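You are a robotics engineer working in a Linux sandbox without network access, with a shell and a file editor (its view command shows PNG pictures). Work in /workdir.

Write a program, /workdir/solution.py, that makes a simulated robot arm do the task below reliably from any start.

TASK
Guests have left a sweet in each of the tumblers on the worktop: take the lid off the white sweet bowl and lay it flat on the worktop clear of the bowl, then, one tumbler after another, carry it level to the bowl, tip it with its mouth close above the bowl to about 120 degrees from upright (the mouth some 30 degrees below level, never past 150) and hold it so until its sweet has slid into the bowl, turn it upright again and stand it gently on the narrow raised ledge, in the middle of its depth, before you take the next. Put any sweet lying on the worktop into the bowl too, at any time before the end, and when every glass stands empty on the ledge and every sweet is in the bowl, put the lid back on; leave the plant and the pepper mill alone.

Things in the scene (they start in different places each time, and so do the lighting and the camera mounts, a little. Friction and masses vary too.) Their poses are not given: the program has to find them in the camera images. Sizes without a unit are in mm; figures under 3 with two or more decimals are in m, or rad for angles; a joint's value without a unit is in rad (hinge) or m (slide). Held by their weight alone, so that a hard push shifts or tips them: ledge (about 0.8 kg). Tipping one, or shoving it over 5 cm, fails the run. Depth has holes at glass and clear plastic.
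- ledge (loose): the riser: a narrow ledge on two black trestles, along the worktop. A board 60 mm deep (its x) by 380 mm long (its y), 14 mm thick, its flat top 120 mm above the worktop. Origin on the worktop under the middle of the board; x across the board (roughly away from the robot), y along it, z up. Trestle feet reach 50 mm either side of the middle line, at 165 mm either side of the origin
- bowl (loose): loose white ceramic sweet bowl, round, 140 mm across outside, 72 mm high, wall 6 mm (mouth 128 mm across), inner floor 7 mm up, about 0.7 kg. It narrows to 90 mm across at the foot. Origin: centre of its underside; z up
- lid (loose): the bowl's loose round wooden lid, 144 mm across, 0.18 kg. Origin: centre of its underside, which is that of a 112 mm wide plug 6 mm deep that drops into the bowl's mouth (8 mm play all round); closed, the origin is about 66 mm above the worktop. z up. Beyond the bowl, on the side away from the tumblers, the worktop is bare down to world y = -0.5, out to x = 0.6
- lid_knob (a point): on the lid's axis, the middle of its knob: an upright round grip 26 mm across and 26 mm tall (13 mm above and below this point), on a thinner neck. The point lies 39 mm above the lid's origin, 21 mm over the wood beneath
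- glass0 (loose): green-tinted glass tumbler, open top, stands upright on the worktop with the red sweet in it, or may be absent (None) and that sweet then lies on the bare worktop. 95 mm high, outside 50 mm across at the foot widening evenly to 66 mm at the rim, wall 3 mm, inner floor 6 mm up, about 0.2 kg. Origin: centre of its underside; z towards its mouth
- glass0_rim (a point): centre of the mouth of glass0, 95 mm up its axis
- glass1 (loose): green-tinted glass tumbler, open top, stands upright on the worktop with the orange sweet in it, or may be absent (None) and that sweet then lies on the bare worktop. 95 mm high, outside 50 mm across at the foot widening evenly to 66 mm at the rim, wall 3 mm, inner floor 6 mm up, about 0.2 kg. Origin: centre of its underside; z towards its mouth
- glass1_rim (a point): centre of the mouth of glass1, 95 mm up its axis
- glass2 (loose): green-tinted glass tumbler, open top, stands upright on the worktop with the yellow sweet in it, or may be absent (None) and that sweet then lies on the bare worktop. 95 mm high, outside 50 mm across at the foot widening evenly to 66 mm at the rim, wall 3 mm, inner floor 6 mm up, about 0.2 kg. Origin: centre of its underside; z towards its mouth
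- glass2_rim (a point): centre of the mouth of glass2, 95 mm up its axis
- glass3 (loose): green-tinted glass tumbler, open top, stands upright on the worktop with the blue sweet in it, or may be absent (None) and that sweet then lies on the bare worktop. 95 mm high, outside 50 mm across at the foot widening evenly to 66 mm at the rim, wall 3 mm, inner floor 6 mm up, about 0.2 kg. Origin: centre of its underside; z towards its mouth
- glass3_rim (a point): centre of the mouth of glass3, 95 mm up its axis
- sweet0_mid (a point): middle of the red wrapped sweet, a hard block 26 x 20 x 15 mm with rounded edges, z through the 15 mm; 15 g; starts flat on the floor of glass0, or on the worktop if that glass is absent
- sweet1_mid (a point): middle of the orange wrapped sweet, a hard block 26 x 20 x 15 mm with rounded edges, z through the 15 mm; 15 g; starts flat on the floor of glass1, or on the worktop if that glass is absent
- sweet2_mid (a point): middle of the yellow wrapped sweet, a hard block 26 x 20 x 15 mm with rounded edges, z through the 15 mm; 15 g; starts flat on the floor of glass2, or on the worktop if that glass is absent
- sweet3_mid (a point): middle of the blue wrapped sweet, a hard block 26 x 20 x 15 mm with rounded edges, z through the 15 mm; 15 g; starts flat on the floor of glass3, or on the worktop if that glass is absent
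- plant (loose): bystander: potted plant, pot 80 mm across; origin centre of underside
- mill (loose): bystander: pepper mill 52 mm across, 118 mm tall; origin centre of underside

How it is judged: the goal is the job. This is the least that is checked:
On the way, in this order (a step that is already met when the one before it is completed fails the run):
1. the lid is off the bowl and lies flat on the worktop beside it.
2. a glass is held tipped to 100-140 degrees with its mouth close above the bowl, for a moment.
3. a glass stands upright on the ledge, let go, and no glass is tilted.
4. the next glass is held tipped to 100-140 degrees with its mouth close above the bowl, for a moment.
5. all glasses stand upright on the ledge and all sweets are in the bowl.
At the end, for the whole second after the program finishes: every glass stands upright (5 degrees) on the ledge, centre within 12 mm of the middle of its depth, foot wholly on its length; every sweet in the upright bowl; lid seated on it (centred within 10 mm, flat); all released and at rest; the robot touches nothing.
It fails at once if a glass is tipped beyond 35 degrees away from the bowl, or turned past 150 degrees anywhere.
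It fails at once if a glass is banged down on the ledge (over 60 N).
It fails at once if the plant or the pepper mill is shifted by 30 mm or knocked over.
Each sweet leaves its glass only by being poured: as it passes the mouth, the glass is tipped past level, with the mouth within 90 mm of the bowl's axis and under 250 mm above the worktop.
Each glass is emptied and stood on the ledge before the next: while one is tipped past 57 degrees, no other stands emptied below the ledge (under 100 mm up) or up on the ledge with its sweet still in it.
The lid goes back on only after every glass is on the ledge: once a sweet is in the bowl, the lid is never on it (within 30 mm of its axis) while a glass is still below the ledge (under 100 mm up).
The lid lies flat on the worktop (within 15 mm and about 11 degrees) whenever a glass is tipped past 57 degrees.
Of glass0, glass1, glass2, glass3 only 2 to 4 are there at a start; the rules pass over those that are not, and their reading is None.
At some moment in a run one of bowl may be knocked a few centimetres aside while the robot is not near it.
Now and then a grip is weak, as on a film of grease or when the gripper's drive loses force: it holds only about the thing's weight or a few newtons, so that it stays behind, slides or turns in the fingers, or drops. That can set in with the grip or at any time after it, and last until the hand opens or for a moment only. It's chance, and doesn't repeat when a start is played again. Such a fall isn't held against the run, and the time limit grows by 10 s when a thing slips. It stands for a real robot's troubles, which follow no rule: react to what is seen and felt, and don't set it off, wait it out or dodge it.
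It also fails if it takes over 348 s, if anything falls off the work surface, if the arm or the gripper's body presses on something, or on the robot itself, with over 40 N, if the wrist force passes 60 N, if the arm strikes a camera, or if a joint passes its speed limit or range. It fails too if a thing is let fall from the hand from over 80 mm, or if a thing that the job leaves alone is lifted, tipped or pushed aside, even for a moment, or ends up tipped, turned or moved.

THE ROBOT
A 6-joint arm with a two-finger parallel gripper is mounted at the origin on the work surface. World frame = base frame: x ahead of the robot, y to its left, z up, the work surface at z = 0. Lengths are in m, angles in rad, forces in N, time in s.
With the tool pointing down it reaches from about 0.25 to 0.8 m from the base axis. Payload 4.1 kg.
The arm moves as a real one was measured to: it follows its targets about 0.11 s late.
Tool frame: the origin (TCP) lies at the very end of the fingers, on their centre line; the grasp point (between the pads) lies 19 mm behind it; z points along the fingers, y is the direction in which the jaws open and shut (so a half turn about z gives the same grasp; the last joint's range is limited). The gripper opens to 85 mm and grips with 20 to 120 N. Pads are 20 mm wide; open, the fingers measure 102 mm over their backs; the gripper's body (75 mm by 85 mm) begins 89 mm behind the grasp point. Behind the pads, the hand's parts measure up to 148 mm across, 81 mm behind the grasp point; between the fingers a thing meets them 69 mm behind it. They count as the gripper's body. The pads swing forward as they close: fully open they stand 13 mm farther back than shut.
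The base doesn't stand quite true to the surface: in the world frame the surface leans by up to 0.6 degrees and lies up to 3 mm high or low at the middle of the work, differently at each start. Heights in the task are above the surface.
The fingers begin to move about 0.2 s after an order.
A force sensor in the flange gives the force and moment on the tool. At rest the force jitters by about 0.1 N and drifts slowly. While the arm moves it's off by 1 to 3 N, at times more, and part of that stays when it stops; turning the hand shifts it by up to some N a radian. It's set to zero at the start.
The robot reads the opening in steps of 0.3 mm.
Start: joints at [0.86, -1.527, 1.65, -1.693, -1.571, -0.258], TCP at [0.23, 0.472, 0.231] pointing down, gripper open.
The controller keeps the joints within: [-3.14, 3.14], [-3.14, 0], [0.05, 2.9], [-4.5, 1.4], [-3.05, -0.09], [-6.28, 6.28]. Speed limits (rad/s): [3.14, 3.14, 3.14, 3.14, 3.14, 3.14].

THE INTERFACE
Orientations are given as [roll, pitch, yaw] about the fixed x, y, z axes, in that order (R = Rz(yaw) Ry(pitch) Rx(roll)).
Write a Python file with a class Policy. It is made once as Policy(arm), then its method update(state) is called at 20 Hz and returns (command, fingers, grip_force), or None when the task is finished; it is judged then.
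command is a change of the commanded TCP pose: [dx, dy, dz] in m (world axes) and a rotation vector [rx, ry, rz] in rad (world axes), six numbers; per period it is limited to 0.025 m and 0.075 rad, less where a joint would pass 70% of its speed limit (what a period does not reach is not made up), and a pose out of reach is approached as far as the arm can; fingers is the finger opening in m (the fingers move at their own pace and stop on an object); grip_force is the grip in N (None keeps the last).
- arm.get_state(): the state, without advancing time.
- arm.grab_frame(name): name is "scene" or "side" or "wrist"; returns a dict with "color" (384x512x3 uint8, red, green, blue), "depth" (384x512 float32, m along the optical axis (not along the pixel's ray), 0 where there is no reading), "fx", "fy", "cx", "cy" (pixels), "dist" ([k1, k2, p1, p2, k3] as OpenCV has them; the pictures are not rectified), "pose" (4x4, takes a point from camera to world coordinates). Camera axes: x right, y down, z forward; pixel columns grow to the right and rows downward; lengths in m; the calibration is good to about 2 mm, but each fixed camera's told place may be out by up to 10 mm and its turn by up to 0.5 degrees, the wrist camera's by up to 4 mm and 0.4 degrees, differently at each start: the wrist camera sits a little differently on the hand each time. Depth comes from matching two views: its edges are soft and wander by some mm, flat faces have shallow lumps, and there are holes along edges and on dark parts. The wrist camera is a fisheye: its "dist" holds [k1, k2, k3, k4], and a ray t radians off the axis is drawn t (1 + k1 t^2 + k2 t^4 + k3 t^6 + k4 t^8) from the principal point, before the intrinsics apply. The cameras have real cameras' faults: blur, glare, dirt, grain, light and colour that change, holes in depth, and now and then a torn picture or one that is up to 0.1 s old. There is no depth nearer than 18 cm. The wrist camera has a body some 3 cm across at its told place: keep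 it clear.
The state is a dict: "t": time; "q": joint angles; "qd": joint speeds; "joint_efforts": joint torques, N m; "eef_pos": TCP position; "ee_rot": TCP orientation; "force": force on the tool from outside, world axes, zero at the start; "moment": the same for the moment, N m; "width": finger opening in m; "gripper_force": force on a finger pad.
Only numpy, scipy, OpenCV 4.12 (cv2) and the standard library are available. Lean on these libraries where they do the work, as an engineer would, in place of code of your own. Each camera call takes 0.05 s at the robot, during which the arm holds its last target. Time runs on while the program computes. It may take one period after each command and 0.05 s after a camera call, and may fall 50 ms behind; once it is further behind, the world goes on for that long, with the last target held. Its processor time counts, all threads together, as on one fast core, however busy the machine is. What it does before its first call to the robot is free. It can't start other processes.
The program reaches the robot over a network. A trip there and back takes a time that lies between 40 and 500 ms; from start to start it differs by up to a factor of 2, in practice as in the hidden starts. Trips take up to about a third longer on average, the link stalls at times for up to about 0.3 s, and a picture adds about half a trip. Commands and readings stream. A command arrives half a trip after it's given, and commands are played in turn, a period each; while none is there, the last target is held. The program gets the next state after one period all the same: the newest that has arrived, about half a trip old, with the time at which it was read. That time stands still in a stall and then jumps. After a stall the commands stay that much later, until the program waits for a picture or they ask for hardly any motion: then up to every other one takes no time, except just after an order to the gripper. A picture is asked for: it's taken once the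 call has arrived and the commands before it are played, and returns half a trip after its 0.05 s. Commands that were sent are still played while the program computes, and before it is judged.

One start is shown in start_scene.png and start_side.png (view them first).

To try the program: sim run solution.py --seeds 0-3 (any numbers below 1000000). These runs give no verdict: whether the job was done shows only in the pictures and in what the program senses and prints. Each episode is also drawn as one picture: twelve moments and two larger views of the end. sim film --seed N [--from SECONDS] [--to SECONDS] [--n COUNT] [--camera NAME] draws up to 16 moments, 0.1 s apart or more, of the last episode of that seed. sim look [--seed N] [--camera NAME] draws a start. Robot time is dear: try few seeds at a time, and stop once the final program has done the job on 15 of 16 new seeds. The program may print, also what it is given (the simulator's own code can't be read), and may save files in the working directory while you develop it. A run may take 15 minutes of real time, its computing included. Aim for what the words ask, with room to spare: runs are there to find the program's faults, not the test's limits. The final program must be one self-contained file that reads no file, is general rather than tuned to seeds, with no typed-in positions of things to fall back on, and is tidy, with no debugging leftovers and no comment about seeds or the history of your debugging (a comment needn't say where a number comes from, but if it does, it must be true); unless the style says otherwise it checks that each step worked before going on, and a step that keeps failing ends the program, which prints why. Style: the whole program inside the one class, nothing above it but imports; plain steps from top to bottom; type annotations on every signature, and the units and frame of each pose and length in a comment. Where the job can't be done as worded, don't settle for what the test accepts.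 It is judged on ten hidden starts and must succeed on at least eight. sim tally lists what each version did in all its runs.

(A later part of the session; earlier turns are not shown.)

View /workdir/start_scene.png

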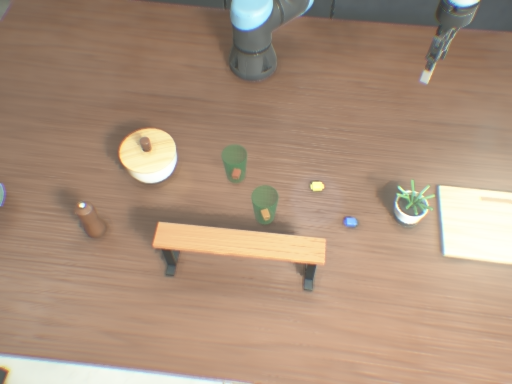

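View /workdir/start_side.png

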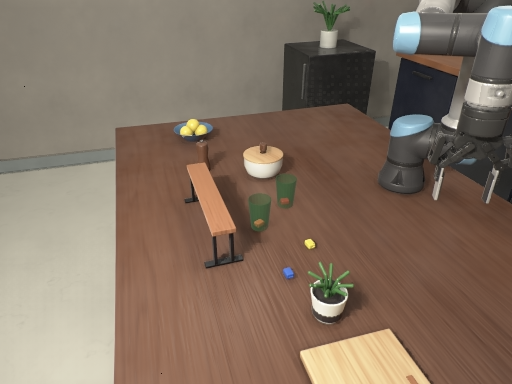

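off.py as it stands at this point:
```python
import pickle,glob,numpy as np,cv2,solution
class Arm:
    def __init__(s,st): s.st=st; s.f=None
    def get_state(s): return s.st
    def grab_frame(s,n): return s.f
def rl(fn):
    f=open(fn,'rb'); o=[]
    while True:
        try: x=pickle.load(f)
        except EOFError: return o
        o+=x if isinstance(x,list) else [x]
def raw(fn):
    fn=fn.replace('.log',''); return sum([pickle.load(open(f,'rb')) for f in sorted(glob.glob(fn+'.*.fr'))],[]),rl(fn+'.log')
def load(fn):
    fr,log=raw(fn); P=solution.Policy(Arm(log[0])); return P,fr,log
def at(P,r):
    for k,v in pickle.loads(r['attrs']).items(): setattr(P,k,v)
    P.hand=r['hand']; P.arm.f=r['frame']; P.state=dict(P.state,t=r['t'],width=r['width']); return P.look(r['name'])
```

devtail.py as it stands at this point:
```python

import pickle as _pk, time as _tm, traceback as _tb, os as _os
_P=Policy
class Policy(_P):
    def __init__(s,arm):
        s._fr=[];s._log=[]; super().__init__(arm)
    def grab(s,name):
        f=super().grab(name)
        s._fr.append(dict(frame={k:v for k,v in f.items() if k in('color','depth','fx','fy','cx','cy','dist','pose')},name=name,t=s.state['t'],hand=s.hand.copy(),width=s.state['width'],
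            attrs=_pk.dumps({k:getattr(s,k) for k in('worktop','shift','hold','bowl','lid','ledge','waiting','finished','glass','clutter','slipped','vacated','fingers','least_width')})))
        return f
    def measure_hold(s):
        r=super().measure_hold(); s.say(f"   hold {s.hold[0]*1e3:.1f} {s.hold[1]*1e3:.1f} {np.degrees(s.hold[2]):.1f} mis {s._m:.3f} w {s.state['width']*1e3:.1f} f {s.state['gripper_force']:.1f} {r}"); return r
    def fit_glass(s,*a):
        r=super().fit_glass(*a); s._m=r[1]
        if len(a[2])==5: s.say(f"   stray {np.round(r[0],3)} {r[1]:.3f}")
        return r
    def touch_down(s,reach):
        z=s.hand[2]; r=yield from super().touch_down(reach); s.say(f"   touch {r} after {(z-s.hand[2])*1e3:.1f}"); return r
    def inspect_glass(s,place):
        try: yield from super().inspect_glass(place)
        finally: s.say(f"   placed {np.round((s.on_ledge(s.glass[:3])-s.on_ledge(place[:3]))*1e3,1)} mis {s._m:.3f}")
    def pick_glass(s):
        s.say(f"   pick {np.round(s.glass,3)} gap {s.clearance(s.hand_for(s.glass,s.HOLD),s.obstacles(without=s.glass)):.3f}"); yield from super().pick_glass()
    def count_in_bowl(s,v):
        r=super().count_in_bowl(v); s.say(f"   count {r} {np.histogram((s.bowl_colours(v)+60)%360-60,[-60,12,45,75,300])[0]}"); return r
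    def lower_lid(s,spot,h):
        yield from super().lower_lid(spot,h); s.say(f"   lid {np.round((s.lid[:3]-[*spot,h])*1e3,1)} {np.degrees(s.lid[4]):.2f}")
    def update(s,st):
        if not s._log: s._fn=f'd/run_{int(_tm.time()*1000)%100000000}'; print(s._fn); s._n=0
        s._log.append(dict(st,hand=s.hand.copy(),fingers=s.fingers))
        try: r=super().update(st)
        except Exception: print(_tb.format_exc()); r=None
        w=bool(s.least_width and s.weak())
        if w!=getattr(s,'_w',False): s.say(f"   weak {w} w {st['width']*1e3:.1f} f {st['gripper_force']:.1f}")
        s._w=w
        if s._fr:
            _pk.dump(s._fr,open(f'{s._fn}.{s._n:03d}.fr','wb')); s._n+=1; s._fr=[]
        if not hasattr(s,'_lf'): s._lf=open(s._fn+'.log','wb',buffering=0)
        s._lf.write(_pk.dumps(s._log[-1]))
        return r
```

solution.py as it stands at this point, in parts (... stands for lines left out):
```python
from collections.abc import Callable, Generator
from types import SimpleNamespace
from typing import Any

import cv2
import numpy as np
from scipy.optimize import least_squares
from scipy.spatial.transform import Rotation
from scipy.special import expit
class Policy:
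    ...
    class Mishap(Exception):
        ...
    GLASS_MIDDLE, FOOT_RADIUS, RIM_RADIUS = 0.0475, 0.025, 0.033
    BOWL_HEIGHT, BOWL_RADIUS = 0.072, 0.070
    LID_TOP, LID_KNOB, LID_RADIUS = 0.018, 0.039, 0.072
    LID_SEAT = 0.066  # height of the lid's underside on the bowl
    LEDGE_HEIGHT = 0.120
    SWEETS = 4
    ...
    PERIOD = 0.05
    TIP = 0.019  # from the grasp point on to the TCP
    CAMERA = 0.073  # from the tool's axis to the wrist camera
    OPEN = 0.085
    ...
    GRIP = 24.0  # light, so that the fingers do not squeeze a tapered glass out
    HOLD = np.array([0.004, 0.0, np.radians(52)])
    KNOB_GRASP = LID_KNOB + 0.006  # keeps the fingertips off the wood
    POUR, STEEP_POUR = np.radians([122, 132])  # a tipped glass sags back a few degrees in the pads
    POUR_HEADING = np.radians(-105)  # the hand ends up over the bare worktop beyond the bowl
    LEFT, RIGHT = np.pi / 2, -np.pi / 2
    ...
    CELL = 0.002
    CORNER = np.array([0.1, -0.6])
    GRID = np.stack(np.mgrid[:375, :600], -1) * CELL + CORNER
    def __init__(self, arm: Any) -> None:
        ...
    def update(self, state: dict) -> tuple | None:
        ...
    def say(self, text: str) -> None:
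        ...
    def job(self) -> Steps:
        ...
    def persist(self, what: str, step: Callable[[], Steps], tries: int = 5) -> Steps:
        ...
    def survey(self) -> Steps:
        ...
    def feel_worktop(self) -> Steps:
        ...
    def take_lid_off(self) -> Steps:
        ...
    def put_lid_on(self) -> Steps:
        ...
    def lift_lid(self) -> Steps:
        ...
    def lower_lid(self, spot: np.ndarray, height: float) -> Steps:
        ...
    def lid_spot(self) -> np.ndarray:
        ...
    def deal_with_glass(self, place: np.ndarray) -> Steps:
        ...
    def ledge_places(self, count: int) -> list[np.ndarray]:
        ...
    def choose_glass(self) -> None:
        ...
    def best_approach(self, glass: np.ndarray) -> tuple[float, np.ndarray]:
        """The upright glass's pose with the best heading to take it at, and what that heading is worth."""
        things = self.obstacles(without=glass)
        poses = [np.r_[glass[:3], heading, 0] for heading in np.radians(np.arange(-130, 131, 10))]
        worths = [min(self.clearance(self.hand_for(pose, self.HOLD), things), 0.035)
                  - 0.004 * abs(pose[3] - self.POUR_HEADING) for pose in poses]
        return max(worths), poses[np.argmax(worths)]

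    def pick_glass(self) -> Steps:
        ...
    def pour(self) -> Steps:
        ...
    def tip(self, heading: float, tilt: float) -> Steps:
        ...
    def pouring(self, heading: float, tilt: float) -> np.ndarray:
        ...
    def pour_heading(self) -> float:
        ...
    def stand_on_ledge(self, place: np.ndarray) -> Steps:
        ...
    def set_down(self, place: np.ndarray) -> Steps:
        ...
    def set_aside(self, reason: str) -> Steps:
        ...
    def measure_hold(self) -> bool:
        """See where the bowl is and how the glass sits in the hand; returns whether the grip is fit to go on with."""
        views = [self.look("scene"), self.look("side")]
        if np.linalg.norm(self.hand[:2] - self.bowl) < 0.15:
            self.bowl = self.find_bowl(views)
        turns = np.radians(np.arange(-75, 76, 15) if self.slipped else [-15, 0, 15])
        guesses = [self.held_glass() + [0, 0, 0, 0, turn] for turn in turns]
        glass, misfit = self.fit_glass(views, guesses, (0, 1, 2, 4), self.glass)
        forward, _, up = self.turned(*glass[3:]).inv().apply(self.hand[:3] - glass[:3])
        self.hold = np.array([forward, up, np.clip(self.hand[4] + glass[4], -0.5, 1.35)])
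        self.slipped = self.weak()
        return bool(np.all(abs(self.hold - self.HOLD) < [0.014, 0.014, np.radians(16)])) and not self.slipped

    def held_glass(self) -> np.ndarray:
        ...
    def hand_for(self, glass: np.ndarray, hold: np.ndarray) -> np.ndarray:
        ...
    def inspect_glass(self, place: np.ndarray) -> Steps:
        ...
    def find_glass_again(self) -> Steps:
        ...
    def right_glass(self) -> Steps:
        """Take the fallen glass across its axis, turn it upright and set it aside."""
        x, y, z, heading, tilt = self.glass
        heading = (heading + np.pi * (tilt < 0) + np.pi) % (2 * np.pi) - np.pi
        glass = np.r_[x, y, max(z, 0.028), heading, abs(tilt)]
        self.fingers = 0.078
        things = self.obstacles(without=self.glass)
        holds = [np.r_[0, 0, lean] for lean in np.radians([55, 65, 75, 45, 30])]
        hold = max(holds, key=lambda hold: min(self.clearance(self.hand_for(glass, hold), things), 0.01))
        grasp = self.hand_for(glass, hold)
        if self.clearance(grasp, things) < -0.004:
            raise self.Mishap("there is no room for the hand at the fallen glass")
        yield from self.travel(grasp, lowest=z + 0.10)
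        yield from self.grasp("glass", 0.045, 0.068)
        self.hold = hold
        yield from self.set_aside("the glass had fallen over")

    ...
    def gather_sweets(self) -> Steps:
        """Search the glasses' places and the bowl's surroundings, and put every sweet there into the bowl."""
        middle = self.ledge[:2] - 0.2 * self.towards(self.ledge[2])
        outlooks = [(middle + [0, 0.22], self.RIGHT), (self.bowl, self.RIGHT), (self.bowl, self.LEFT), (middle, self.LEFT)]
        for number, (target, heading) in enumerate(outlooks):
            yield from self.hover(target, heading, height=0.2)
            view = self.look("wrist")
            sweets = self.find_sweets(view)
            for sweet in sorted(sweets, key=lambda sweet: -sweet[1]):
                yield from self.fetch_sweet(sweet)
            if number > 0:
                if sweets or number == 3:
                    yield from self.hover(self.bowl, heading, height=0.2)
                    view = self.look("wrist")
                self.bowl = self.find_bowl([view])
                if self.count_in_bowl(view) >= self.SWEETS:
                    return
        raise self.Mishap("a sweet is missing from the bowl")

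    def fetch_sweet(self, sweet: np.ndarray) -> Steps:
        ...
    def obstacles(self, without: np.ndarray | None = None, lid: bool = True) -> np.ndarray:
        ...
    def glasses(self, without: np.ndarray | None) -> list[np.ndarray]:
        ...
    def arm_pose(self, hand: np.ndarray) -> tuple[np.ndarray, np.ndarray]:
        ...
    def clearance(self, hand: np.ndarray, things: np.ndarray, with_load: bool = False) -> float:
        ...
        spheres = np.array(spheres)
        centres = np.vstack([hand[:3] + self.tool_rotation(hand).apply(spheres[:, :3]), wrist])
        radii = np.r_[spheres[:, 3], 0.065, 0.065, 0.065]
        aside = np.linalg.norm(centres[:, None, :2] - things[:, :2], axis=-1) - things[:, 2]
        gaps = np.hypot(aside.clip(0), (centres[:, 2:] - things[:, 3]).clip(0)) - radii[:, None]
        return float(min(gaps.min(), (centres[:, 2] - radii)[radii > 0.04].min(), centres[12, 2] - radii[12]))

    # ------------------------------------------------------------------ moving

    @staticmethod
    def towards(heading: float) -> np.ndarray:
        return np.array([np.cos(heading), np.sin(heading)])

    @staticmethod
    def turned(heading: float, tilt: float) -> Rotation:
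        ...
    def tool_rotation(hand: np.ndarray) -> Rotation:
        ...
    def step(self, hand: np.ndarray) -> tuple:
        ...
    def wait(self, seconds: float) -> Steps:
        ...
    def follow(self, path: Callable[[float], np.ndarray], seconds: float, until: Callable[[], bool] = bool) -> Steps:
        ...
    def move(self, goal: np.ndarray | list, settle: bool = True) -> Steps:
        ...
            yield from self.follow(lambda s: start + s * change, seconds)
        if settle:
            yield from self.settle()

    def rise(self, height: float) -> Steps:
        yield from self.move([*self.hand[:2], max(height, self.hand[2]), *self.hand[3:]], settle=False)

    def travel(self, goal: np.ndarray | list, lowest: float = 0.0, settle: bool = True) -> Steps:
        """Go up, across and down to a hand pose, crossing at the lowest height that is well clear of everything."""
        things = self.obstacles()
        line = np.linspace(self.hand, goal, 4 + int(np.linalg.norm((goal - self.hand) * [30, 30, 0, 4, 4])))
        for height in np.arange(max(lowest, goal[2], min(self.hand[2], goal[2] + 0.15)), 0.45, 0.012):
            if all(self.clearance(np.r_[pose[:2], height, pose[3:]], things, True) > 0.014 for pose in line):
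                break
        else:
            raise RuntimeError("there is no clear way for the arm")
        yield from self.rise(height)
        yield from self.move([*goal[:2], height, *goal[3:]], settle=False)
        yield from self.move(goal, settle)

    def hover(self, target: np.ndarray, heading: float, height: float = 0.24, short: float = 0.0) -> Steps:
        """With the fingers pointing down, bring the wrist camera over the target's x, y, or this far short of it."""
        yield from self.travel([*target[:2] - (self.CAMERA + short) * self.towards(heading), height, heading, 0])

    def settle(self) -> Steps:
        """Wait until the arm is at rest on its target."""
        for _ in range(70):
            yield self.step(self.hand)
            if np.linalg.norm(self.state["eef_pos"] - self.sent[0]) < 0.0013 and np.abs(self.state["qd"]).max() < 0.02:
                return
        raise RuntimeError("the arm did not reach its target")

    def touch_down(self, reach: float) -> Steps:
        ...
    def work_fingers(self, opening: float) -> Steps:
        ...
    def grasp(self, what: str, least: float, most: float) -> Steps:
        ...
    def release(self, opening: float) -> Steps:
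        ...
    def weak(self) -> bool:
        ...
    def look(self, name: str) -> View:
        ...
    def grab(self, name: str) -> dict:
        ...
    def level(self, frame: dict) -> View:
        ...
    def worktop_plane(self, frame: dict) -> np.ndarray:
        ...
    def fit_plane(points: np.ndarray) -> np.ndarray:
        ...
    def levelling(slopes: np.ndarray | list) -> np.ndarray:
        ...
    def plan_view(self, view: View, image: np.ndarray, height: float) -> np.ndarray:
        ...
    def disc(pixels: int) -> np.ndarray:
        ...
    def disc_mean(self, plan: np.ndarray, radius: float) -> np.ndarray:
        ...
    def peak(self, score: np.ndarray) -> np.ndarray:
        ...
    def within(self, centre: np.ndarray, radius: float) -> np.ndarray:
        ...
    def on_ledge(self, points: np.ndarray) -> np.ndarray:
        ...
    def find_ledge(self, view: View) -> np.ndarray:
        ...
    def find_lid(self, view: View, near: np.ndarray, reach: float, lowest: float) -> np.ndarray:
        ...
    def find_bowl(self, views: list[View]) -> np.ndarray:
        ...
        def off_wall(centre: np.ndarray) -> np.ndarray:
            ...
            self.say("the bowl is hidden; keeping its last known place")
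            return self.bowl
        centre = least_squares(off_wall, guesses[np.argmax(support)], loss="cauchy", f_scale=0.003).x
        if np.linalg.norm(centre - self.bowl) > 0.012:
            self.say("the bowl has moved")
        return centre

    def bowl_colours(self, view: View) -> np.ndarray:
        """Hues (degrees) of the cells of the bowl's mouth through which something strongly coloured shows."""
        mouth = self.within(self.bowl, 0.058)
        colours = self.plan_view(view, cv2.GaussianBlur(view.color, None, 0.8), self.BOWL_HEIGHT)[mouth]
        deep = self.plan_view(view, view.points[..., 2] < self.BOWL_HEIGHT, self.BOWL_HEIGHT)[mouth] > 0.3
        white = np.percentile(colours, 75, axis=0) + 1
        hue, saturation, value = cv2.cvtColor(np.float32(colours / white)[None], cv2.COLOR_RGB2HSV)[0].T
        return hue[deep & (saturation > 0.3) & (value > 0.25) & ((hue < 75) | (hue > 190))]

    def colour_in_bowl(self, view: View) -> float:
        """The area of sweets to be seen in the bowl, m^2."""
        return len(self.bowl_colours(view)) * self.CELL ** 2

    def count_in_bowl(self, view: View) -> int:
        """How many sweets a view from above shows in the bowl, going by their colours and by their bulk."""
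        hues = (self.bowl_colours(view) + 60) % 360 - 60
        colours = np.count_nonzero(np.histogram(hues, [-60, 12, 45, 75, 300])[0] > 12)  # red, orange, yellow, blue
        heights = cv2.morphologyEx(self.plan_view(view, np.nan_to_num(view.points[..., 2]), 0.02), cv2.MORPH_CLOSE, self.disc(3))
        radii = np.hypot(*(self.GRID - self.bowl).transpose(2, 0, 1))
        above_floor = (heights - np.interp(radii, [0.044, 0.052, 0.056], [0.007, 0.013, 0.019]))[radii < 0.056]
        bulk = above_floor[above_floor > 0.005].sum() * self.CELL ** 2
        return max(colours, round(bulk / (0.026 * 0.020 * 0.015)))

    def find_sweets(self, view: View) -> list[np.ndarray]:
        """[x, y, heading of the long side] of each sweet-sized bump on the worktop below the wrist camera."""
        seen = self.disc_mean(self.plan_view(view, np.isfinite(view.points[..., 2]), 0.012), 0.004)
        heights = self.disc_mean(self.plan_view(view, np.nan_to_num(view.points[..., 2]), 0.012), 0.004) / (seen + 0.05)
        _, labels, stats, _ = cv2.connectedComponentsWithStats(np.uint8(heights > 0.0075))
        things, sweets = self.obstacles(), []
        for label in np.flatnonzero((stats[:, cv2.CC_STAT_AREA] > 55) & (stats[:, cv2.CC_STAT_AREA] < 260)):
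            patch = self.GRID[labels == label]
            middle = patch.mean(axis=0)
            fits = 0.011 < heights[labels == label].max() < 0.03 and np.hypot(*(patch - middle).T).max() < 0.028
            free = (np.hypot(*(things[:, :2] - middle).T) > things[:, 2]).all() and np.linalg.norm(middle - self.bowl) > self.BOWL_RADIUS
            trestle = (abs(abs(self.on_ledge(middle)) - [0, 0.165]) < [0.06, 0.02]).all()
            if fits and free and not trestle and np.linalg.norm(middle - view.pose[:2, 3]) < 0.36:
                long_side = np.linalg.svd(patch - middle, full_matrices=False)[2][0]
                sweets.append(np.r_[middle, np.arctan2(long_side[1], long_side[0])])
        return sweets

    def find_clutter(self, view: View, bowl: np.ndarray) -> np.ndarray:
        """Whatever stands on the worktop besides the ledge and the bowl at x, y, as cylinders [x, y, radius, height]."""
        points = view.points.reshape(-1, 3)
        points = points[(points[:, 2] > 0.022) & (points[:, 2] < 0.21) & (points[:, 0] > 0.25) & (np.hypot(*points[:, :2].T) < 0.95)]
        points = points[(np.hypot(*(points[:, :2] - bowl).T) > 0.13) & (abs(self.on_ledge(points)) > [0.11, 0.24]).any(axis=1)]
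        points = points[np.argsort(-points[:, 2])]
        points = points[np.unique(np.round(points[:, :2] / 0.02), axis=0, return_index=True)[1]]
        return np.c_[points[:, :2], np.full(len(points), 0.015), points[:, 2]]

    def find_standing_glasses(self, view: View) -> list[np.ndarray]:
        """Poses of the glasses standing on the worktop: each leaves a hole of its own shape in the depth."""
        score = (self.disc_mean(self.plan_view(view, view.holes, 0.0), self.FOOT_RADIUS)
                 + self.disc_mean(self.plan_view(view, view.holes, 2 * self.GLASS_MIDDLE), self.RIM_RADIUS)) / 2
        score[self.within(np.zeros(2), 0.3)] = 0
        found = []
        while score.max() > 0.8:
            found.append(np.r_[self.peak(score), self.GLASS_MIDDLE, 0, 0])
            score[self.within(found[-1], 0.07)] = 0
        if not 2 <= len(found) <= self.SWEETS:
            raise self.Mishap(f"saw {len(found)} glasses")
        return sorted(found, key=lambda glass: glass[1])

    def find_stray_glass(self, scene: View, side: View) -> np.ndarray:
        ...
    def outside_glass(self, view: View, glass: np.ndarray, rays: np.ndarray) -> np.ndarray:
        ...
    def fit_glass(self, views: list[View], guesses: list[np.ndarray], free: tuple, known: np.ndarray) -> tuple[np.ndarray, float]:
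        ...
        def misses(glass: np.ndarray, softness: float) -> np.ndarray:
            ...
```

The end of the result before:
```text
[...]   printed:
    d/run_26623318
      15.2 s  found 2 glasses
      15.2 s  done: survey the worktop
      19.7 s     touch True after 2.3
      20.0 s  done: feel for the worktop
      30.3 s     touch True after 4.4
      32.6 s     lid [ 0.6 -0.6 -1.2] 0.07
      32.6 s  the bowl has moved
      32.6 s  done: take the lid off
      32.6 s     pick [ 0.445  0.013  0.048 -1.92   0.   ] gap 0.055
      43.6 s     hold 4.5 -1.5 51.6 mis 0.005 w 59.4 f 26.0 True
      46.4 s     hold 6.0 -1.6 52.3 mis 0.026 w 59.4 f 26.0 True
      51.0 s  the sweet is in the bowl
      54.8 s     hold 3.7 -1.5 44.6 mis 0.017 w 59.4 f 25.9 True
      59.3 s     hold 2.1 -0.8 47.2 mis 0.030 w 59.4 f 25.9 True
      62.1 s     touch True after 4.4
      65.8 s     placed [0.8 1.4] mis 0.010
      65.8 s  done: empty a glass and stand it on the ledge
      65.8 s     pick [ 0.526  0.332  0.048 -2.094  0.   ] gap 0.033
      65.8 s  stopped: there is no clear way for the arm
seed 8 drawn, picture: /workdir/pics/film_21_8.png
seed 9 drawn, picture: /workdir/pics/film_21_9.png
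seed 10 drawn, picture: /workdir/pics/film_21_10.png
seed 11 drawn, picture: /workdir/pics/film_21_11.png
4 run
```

```bash
cd /workdir; cat > b2.py <<'E'
from off import *
np.set_printoptions(precision=1,suppress=True,linewidth=220)
ims=[];im2=[]
for fn in sorted(glob.glob('d/run*.log')):
    P,fr,log=load(fn)
    last=None
    for r in fr:
        a=pickle.loads(r['attrs']); cam=r['hand'][:2]+0.073*P.towards(r['hand'][3])
        if r['name']=='wrist' and a['lid'] is not None and np.linalg.norm(cam-a['bowl'])<0.03 and a['lid'][2]<0.03 and abs(r['hand'][2]-.2)<.01: last=r
    if last:
        v=at(P,last); P.bowl=P.find_bowl([v]); c=((P.bowl-P.CORNER)/P.CELL).astype(int); sl=np.s_[c[0]-45:c[0]+45,c[1]-45:c[1]+45]
        H=P.plan_view(v,np.nan_to_num(v.points[...,2]),0.02); rad=np.hypot(*(P.GRID-P.bowl).transpose(2,0,1))
        af=(H-np.interp(rad,[0.044,0.052,0.056],[0.007,0.013,0.019]))
        print(fn,[round(af[(rad<R)&(af>0.005)].sum()*4e-6/7.8e-6,2) for R in (0.045,0.05,0.056)])
        ims.append(cv2.resize(np.vstack([cv2.applyColorMap(np.uint8(np.clip(H[sl]/.08*255,0,255)),cv2.COLORMAP_TURBO),P.plan_view(v,v.color,.02)[sl][...,::-1].astype(np.uint8)]),None,fx=2.5,fy=2.5))
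    v=at(P,fr[-1]); cl=P.clutter; pl=cl[(cl[:,1]>0.35)&(cl[:,1]<.6)&(cl[:,3]>.03)]; v=at(P,fr[1]); v.pose[:2,3]+=pickle.loads(fr[-1]['attrs'])['shift']['side']
    im=v.color[...,::-1].copy(); q=(np.c_[pl[:,:2],pl[:,3]]-v.pose[:3,3])@v.pose[:3,:3]; uv=cv2.projectPoints(q,np.zeros(3),np.zeros(3),v.matrix,v.dist)[0][:,0]
    print('plant',pl[:,:2].min(0)*1e3,pl[:,:2].max(0)*1e3,pl[:,3].max()*1e3)
    im=cv2.resize(im,None,fx=2,fy=2)
    for u in uv: cv2.circle(im,tuple((u*2).astype(int)),2,(0,0,255),-1)
    c=(uv.mean(0)*2).astype(int); im=cv2.copyMakeBorder(im,120,120,120,120,0); im2.append(im[c[1]:c[1]+225,c[0]+8:c[0]+233])
n=max(len(ims),len(im2)); ims+=[ims[0]*0]*(n-len(ims))
cv2.imwrite('m.png',np.vstack([np.hstack(ims),np.hstack(im2)]))
E
python3 b2.py
```

View /workdir/m.png

```text
d/run_22647236.log [np.float64(3.94), np.float64(3.97), np.float64(3.97)]
plant [422.3 444.4] [538.4 548.1] 98.55983406305313
d/run_22655876.log [np.float64(3.75), np.float64(3.75), np.float64(3.75)]
plant [249.4 438.9] [555.  526.5] 209.1914713382721
plant [409.5 458. ] [515.8 560.2] 95.19769251346588
d/run_26623450.log [np.float64(4.0), np.float64(4.05), np.float64(4.05)]
plant [415.4 444.8] [540.4 543. ] 101.22940689325333
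d/run_26623453.log [np.float64(4.5), np.float64(4.53), np.float64(4.53)]
plant [435.9 449.6] [547.  538.3] 96.46496176719666
d/run_26623463.log [np.float64(3.9), np.float64(4.0), np.float64(4.0)]
plant [450.7 425.3] [558.2 523.3] 97.5780114531517
```

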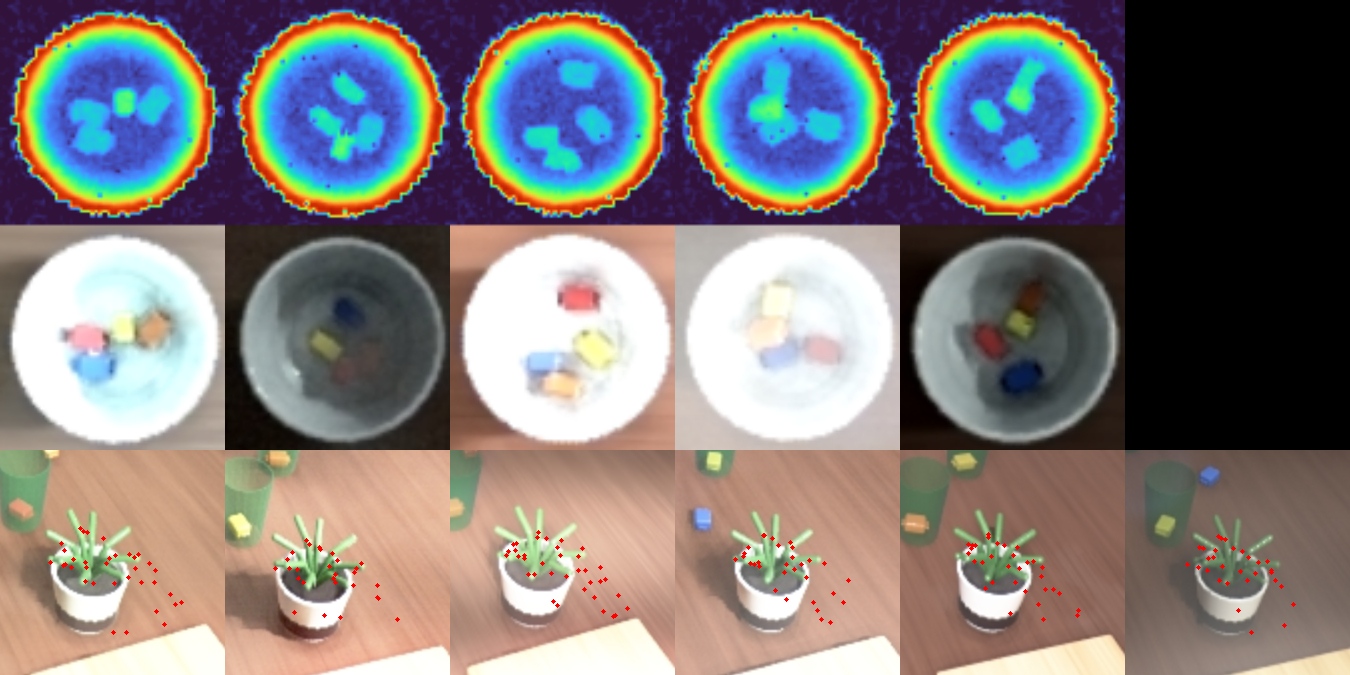

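```bash
cd /workdir; cat > ed.py <<'E'
s=open('solution.py').read()
def rep(a,b,new):
    global s
    i=s.index(a); j=s.index(b,i); s=s[:i]+new+s[j:]
def sub(a,b):
    global s
    assert a in s,a
    s=s.replace(a,b)
def save(): open('solution.py','w').write(s)
E
python3 - <<'E'
from ed import *
rep("    def bowl_colours(","    def find_sweets(",'''    def colour_in_bowl(self, view: View) -> float:
        """The area of the bowl's mouth (m^2) through which a strong colour other than the glasses' green shows."""
        mouth = self.within(self.bowl, 0.058)
        colours = self.plan_view(view, cv2.GaussianBlur(view.color, None, 0.8), self.BOWL_HEIGHT)[mouth]
        deep = self.plan_view(view, view.points[..., 2] < self.BOWL_HEIGHT, self.BOWL_HEIGHT)[mouth] > 0.3
        white = np.percentile(colours, 75, axis=0) + 1
        hue, saturation, value = cv2.cvtColor(np.float32(colours / white)[None], cv2.COLOR_RGB2HSV)[0].T  # hue in degrees
        return np.count_nonzero(deep & (saturation > 0.3) & (value > 0.25) & ((hue < 75) | (hue > 190))) * self.CELL ** 2

    def count_in_bowl(self, view: View) -> float:
        """How many sweets' worth of bulk a view from above shows on the bowl's floor."""
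        heights = cv2.morphologyEx(self.plan_view(view, np.nan_to_num(view.points[..., 2]), 0.02), cv2.MORPH_CLOSE, self.disc(3))
        radii = np.hypot(*(self.GRID - self.bowl).transpose(2, 0, 1))
        above_floor = (heights - np.interp(radii, [0.044, 0.052, 0.056], [0.007, 0.013, 0.019]))[radii < 0.056]
        return above_floor[above_floor > 0.005].sum() * self.CELL ** 2 / (0.026 * 0.020 * 0.015)

''')
sub("self.count_in_bowl(view) >= self.SWEETS:","self.count_in_bowl(view) > self.SWEETS - 0.6:")
rep("    def find_clutter(","    def find_standing_glasses(",'''    def find_clutter(self, view: View, bowl: np.ndarray) -> np.ndarray:
        """Whatever stands on the worktop besides the ledge and the bowl at x, y, as cylinders [x, y, radius, height].

        The cylinders are made generous, because the depth misses thin parts such as the tips of leaves.
        """
        points = view.points.reshape(-1, 3)
        points = points[(points[:, 2] > 0.025) & (points[:, 2] < 0.2) & (points[:, 0] > 0.28) & (np.hypot(*points[:, :2].T) < 0.95)]
        points = points[(np.hypot(*(points[:, :2] - bowl).T) > 0.13) & (abs(self.on_ledge(points)) > [0.11, 0.24]).any(axis=1)]
        points = points[np.argsort(-points[:, 2])]
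        points = points[np.unique(np.round(points[:, :2] / 0.02), axis=0, return_index=True)[1]]
        return np.c_[points[:, :2], np.full(len(points), 0.02), np.minimum(1.55 * points[:, 2], points[:, 2] + 0.05)]

''')
sub("[0.014, 0.014, np.radians(16)]","[0.018, 0.016, np.radians(16)]")
rep("        worths = [min(self.clearance(self.hand_for(pose, self.HOLD), things), 0.035)","        return max(worths)",'''        worths = [min(self.room_at(self.hand_for(pose, self.HOLD), things), 0.035) - 0.004 * abs(pose[3] - self.POUR_HEADING)
                  for pose in poses]
''')
sub("    # ------------------------------------------------------------------ moving\n",'''    def room_at(self, hand: np.ndarray, things: np.ndarray) -> float:
        """The clearance of a hand pose that is also to be come down to from above."""
        return min(self.clearance(hand, things), self.clearance(hand + [0, 0, 0.2, 0, 0], things))

    # ------------------------------------------------------------------ moving
''')
sub("min(self.clearance(self.hand_for(glass, hold), things), 0.01))","min(self.room_at(self.hand_for(glass, hold), things), 0.01))")
rep("    def travel(","    def hover(",'''    def travel(self, goal: np.ndarray | list, lowest: float = 0.0, settle: bool = True) -> Steps:
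        """Go up, across and down to a hand pose, crossing at the lowest height that is well clear of everything.

        Where the straight way is awkward for the arm, it goes by a point nearer the middle of its reach.
        """
        things, halfway = self.obstacles(), (self.hand + goal) / 2
        routes = [[goal]] + [[np.r_[radius * halfway[:2] / np.hypot(*halfway[:2]), halfway[2:]], goal] for radius in (0.6, 0.45)]
        for height in np.arange(max(lowest, goal[2], min(self.hand[2], goal[2] + 0.15)), 0.45, 0.012):
            for route in routes:
                corners = [np.r_[pose[:2], height, pose[3:]] for pose in [self.hand, *route]]
                poses = (pose for a, b in pairwise(corners) for pose in np.linspace(a, b, 4 + int(np.linalg.norm((b - a) * [30, 30, 0, 4, 4]))))
                if all(self.clearance(pose, things, True) > 0.014 for pose in poses):
                    yield from self.rise(height)
                    for corner in corners[1:]:
                        yield from self.move(corner, settle=False)
                    yield from self.move(goal, settle)
                    return
        raise RuntimeError("there is no clear way for the arm")

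''')
sub("from types import","from itertools import pairwise\nfrom types import")
save()
E
sed -i 's/ {np.histogram((s.bowl_colours(v)+60)%360-60,\[-60,12,45,75,300\])\[0\]}//; s/count {r}/count {r:.2f}/' devtail.py
cat > mock.py <<'E'
from off import *
import sys,collections,time
from multiprocessing import Pool
CL=[]
for fn in sorted(glob.glob('d/run*.log'))[:6]:
    P,fr,log=load(fn); v=at(P,fr[0]); a=pickle.loads(fr[3]['attrs']); P.ledge=a['ledge']; CL.append(P.find_clutter(v,a['bowl']))
ST=log[0]
class M(solution.Policy):
    def say(s,t):
        if 'done' not in t: s.msg.append(t)
    def settle(s): yield from s.wait(.5)
    def work_fingers(s,o):
        s.fingers=o; s.state['width']=o or s.w; yield from s.wait(.8)
    def grasp(s,what,*a):
        s.w={'glass':.058,'lid':.024,'sweet':.018}[what]
        if what=='glass': s.hl=np.radians(s.r.uniform(42,60))
        yield from super().grasp(what,*a)
    def touch_down(s,r):
        yield from s.wait(2); s.hand=s.hand-[0,0,.004,0,0]; return True
    def look(s,n): s.n+=6; return n
    def step(s,h):
        r=super().step(h); s.n+=1
        if s.n%3==0:
            q=s.arm_pose(s.hand)[0]; s.q.append(q)
            if s.hand[2]>0.09:
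                c=s.clearance(s.hand,s.clutter); s.cl=min(s.cl,c if c>-1 else 9)
        return r
    def survey(s):
        yield from s.hover(s.ledge,s.LEFT,short=.05); yield from s.hover(s.ledge,s.RIGHT,short=.05); yield from s.hover(s.bowl,s.RIGHT); yield from s.hover(s.bowl,s.LEFT)
    def find_bowl(s,v): return s.tb
    def find_lid(s,v,near,*a): return s.lid if s.lid is not None else np.r_[s.bowl,.066,0,0]
    def colour_in_bowl(s,v): return 0
    def fit_glass(s,v,g,*a): return g[0].copy(),0.01
    def measure_hold(s):
        s.n+=12; s.bowl=s.tb; s.hold=np.r_[s.r.uniform(0,.008),s.r.uniform(-.004,.004),s.hl]
        if s.r.random()<.04: return False
        return True
    def inspect_glass(s,p): yield from s.hover(p,s.ledge[2],height=.26)
    def find_glass_again(s):
        yield from s.rise(.27); yield from s.hover(s.glass,0,height=.27); s.glass=s.best_approach(s.glass)[1]
    def gather_sweets(s):
        middle = s.ledge[:2] - 0.2 * s.towards(s.ledge[2])
        for t,h in [(middle + [0, 0.22], s.RIGHT), (s.bowl, s.RIGHT), (s.bowl, s.LEFT), (middle, s.LEFT)]: yield from s.hover(t,h,height=.2)
        for w in s.sw:
            s.fingers=.045; yield from s.hover(w,s.RIGHT,height=.1); yield from s.travel([*w,.022,s.r.uniform(-3.14,0),0],lowest=.06); yield from s.hover(s.bowl,s.RIGHT,height=.125)
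def run(seed):
    r=np.random.default_rng(seed); P=M(Arm(dict(ST,gripper_force=25))); P.r=r; P.msg=[]; P.n=0; P.q=[]; P.cl=9
    P.ledge=np.array([r.uniform(.65,.69),r.uniform(.03,.1),r.uniform(-.12,.12)]); P.bowl=np.array([r.uniform(.43,.51),r.uniform(-.225,-.17)]); P.clutter=CL[seed%len(CL)]
    while True:
        P.tb=P.bowl+0.045*P.towards(r.uniform(0,6.3))
        if np.hypot(*(P.obstacles()[:18,:2]-P.tb).T).min()>.125: break
    sl=[np.array([x+r.uniform(-.02,.02),y+r.uniform(-.018,.018)]) for x,y in((.435,.02),(.53,.117),(.435,.228),(.535,.333))]
    k=r.permutation(4); n=r.integers(2,5); P.waiting=[np.r_[sl[i],.0475,0,0] for i in sorted(k[:n])]; P.sw=[sl[i] for i in k[n:]]
    t=time.time()
    while P.update(P.state) is not None: pass
    q=np.array(P.q)
    return seed,n,P.n*.05,[m for m in P.msg if 'slipped' not in m],q.min(0),q.max(0),P.cl,len(P.finished)
if __name__=='__main__':
    np.set_printoptions(precision=2,suppress=True)
    R=Pool(4).map(run,range(int(sys.argv[1])))
    for r in R:
        if r[3]: print(r[0],r[1],r[7],r[2],r[3])
    print(np.min([r[4] for r in R],0),np.max([r[5] for r in R],0),'clutter',np.sort([r[6] for r in R])[:8]*1e3,'T',max(r[2] for r in R))
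E
time python3 mock.py 120
```

```text
82 2 0 44.7 ['stopped: there is no room to tip the glass']
[-1.19 -2.21  0.57 -4.   -2.62 -3.08] [ 0.85 -0.67  2.61 -0.54 -0.44  3.14] clutter [-12.   -11.25  -8.32  -4.94  -3.54  -1.27  -0.11   0.22] T 258.35

real	0m42.204s
user	2m33.935s
sys	0m0.325s
```

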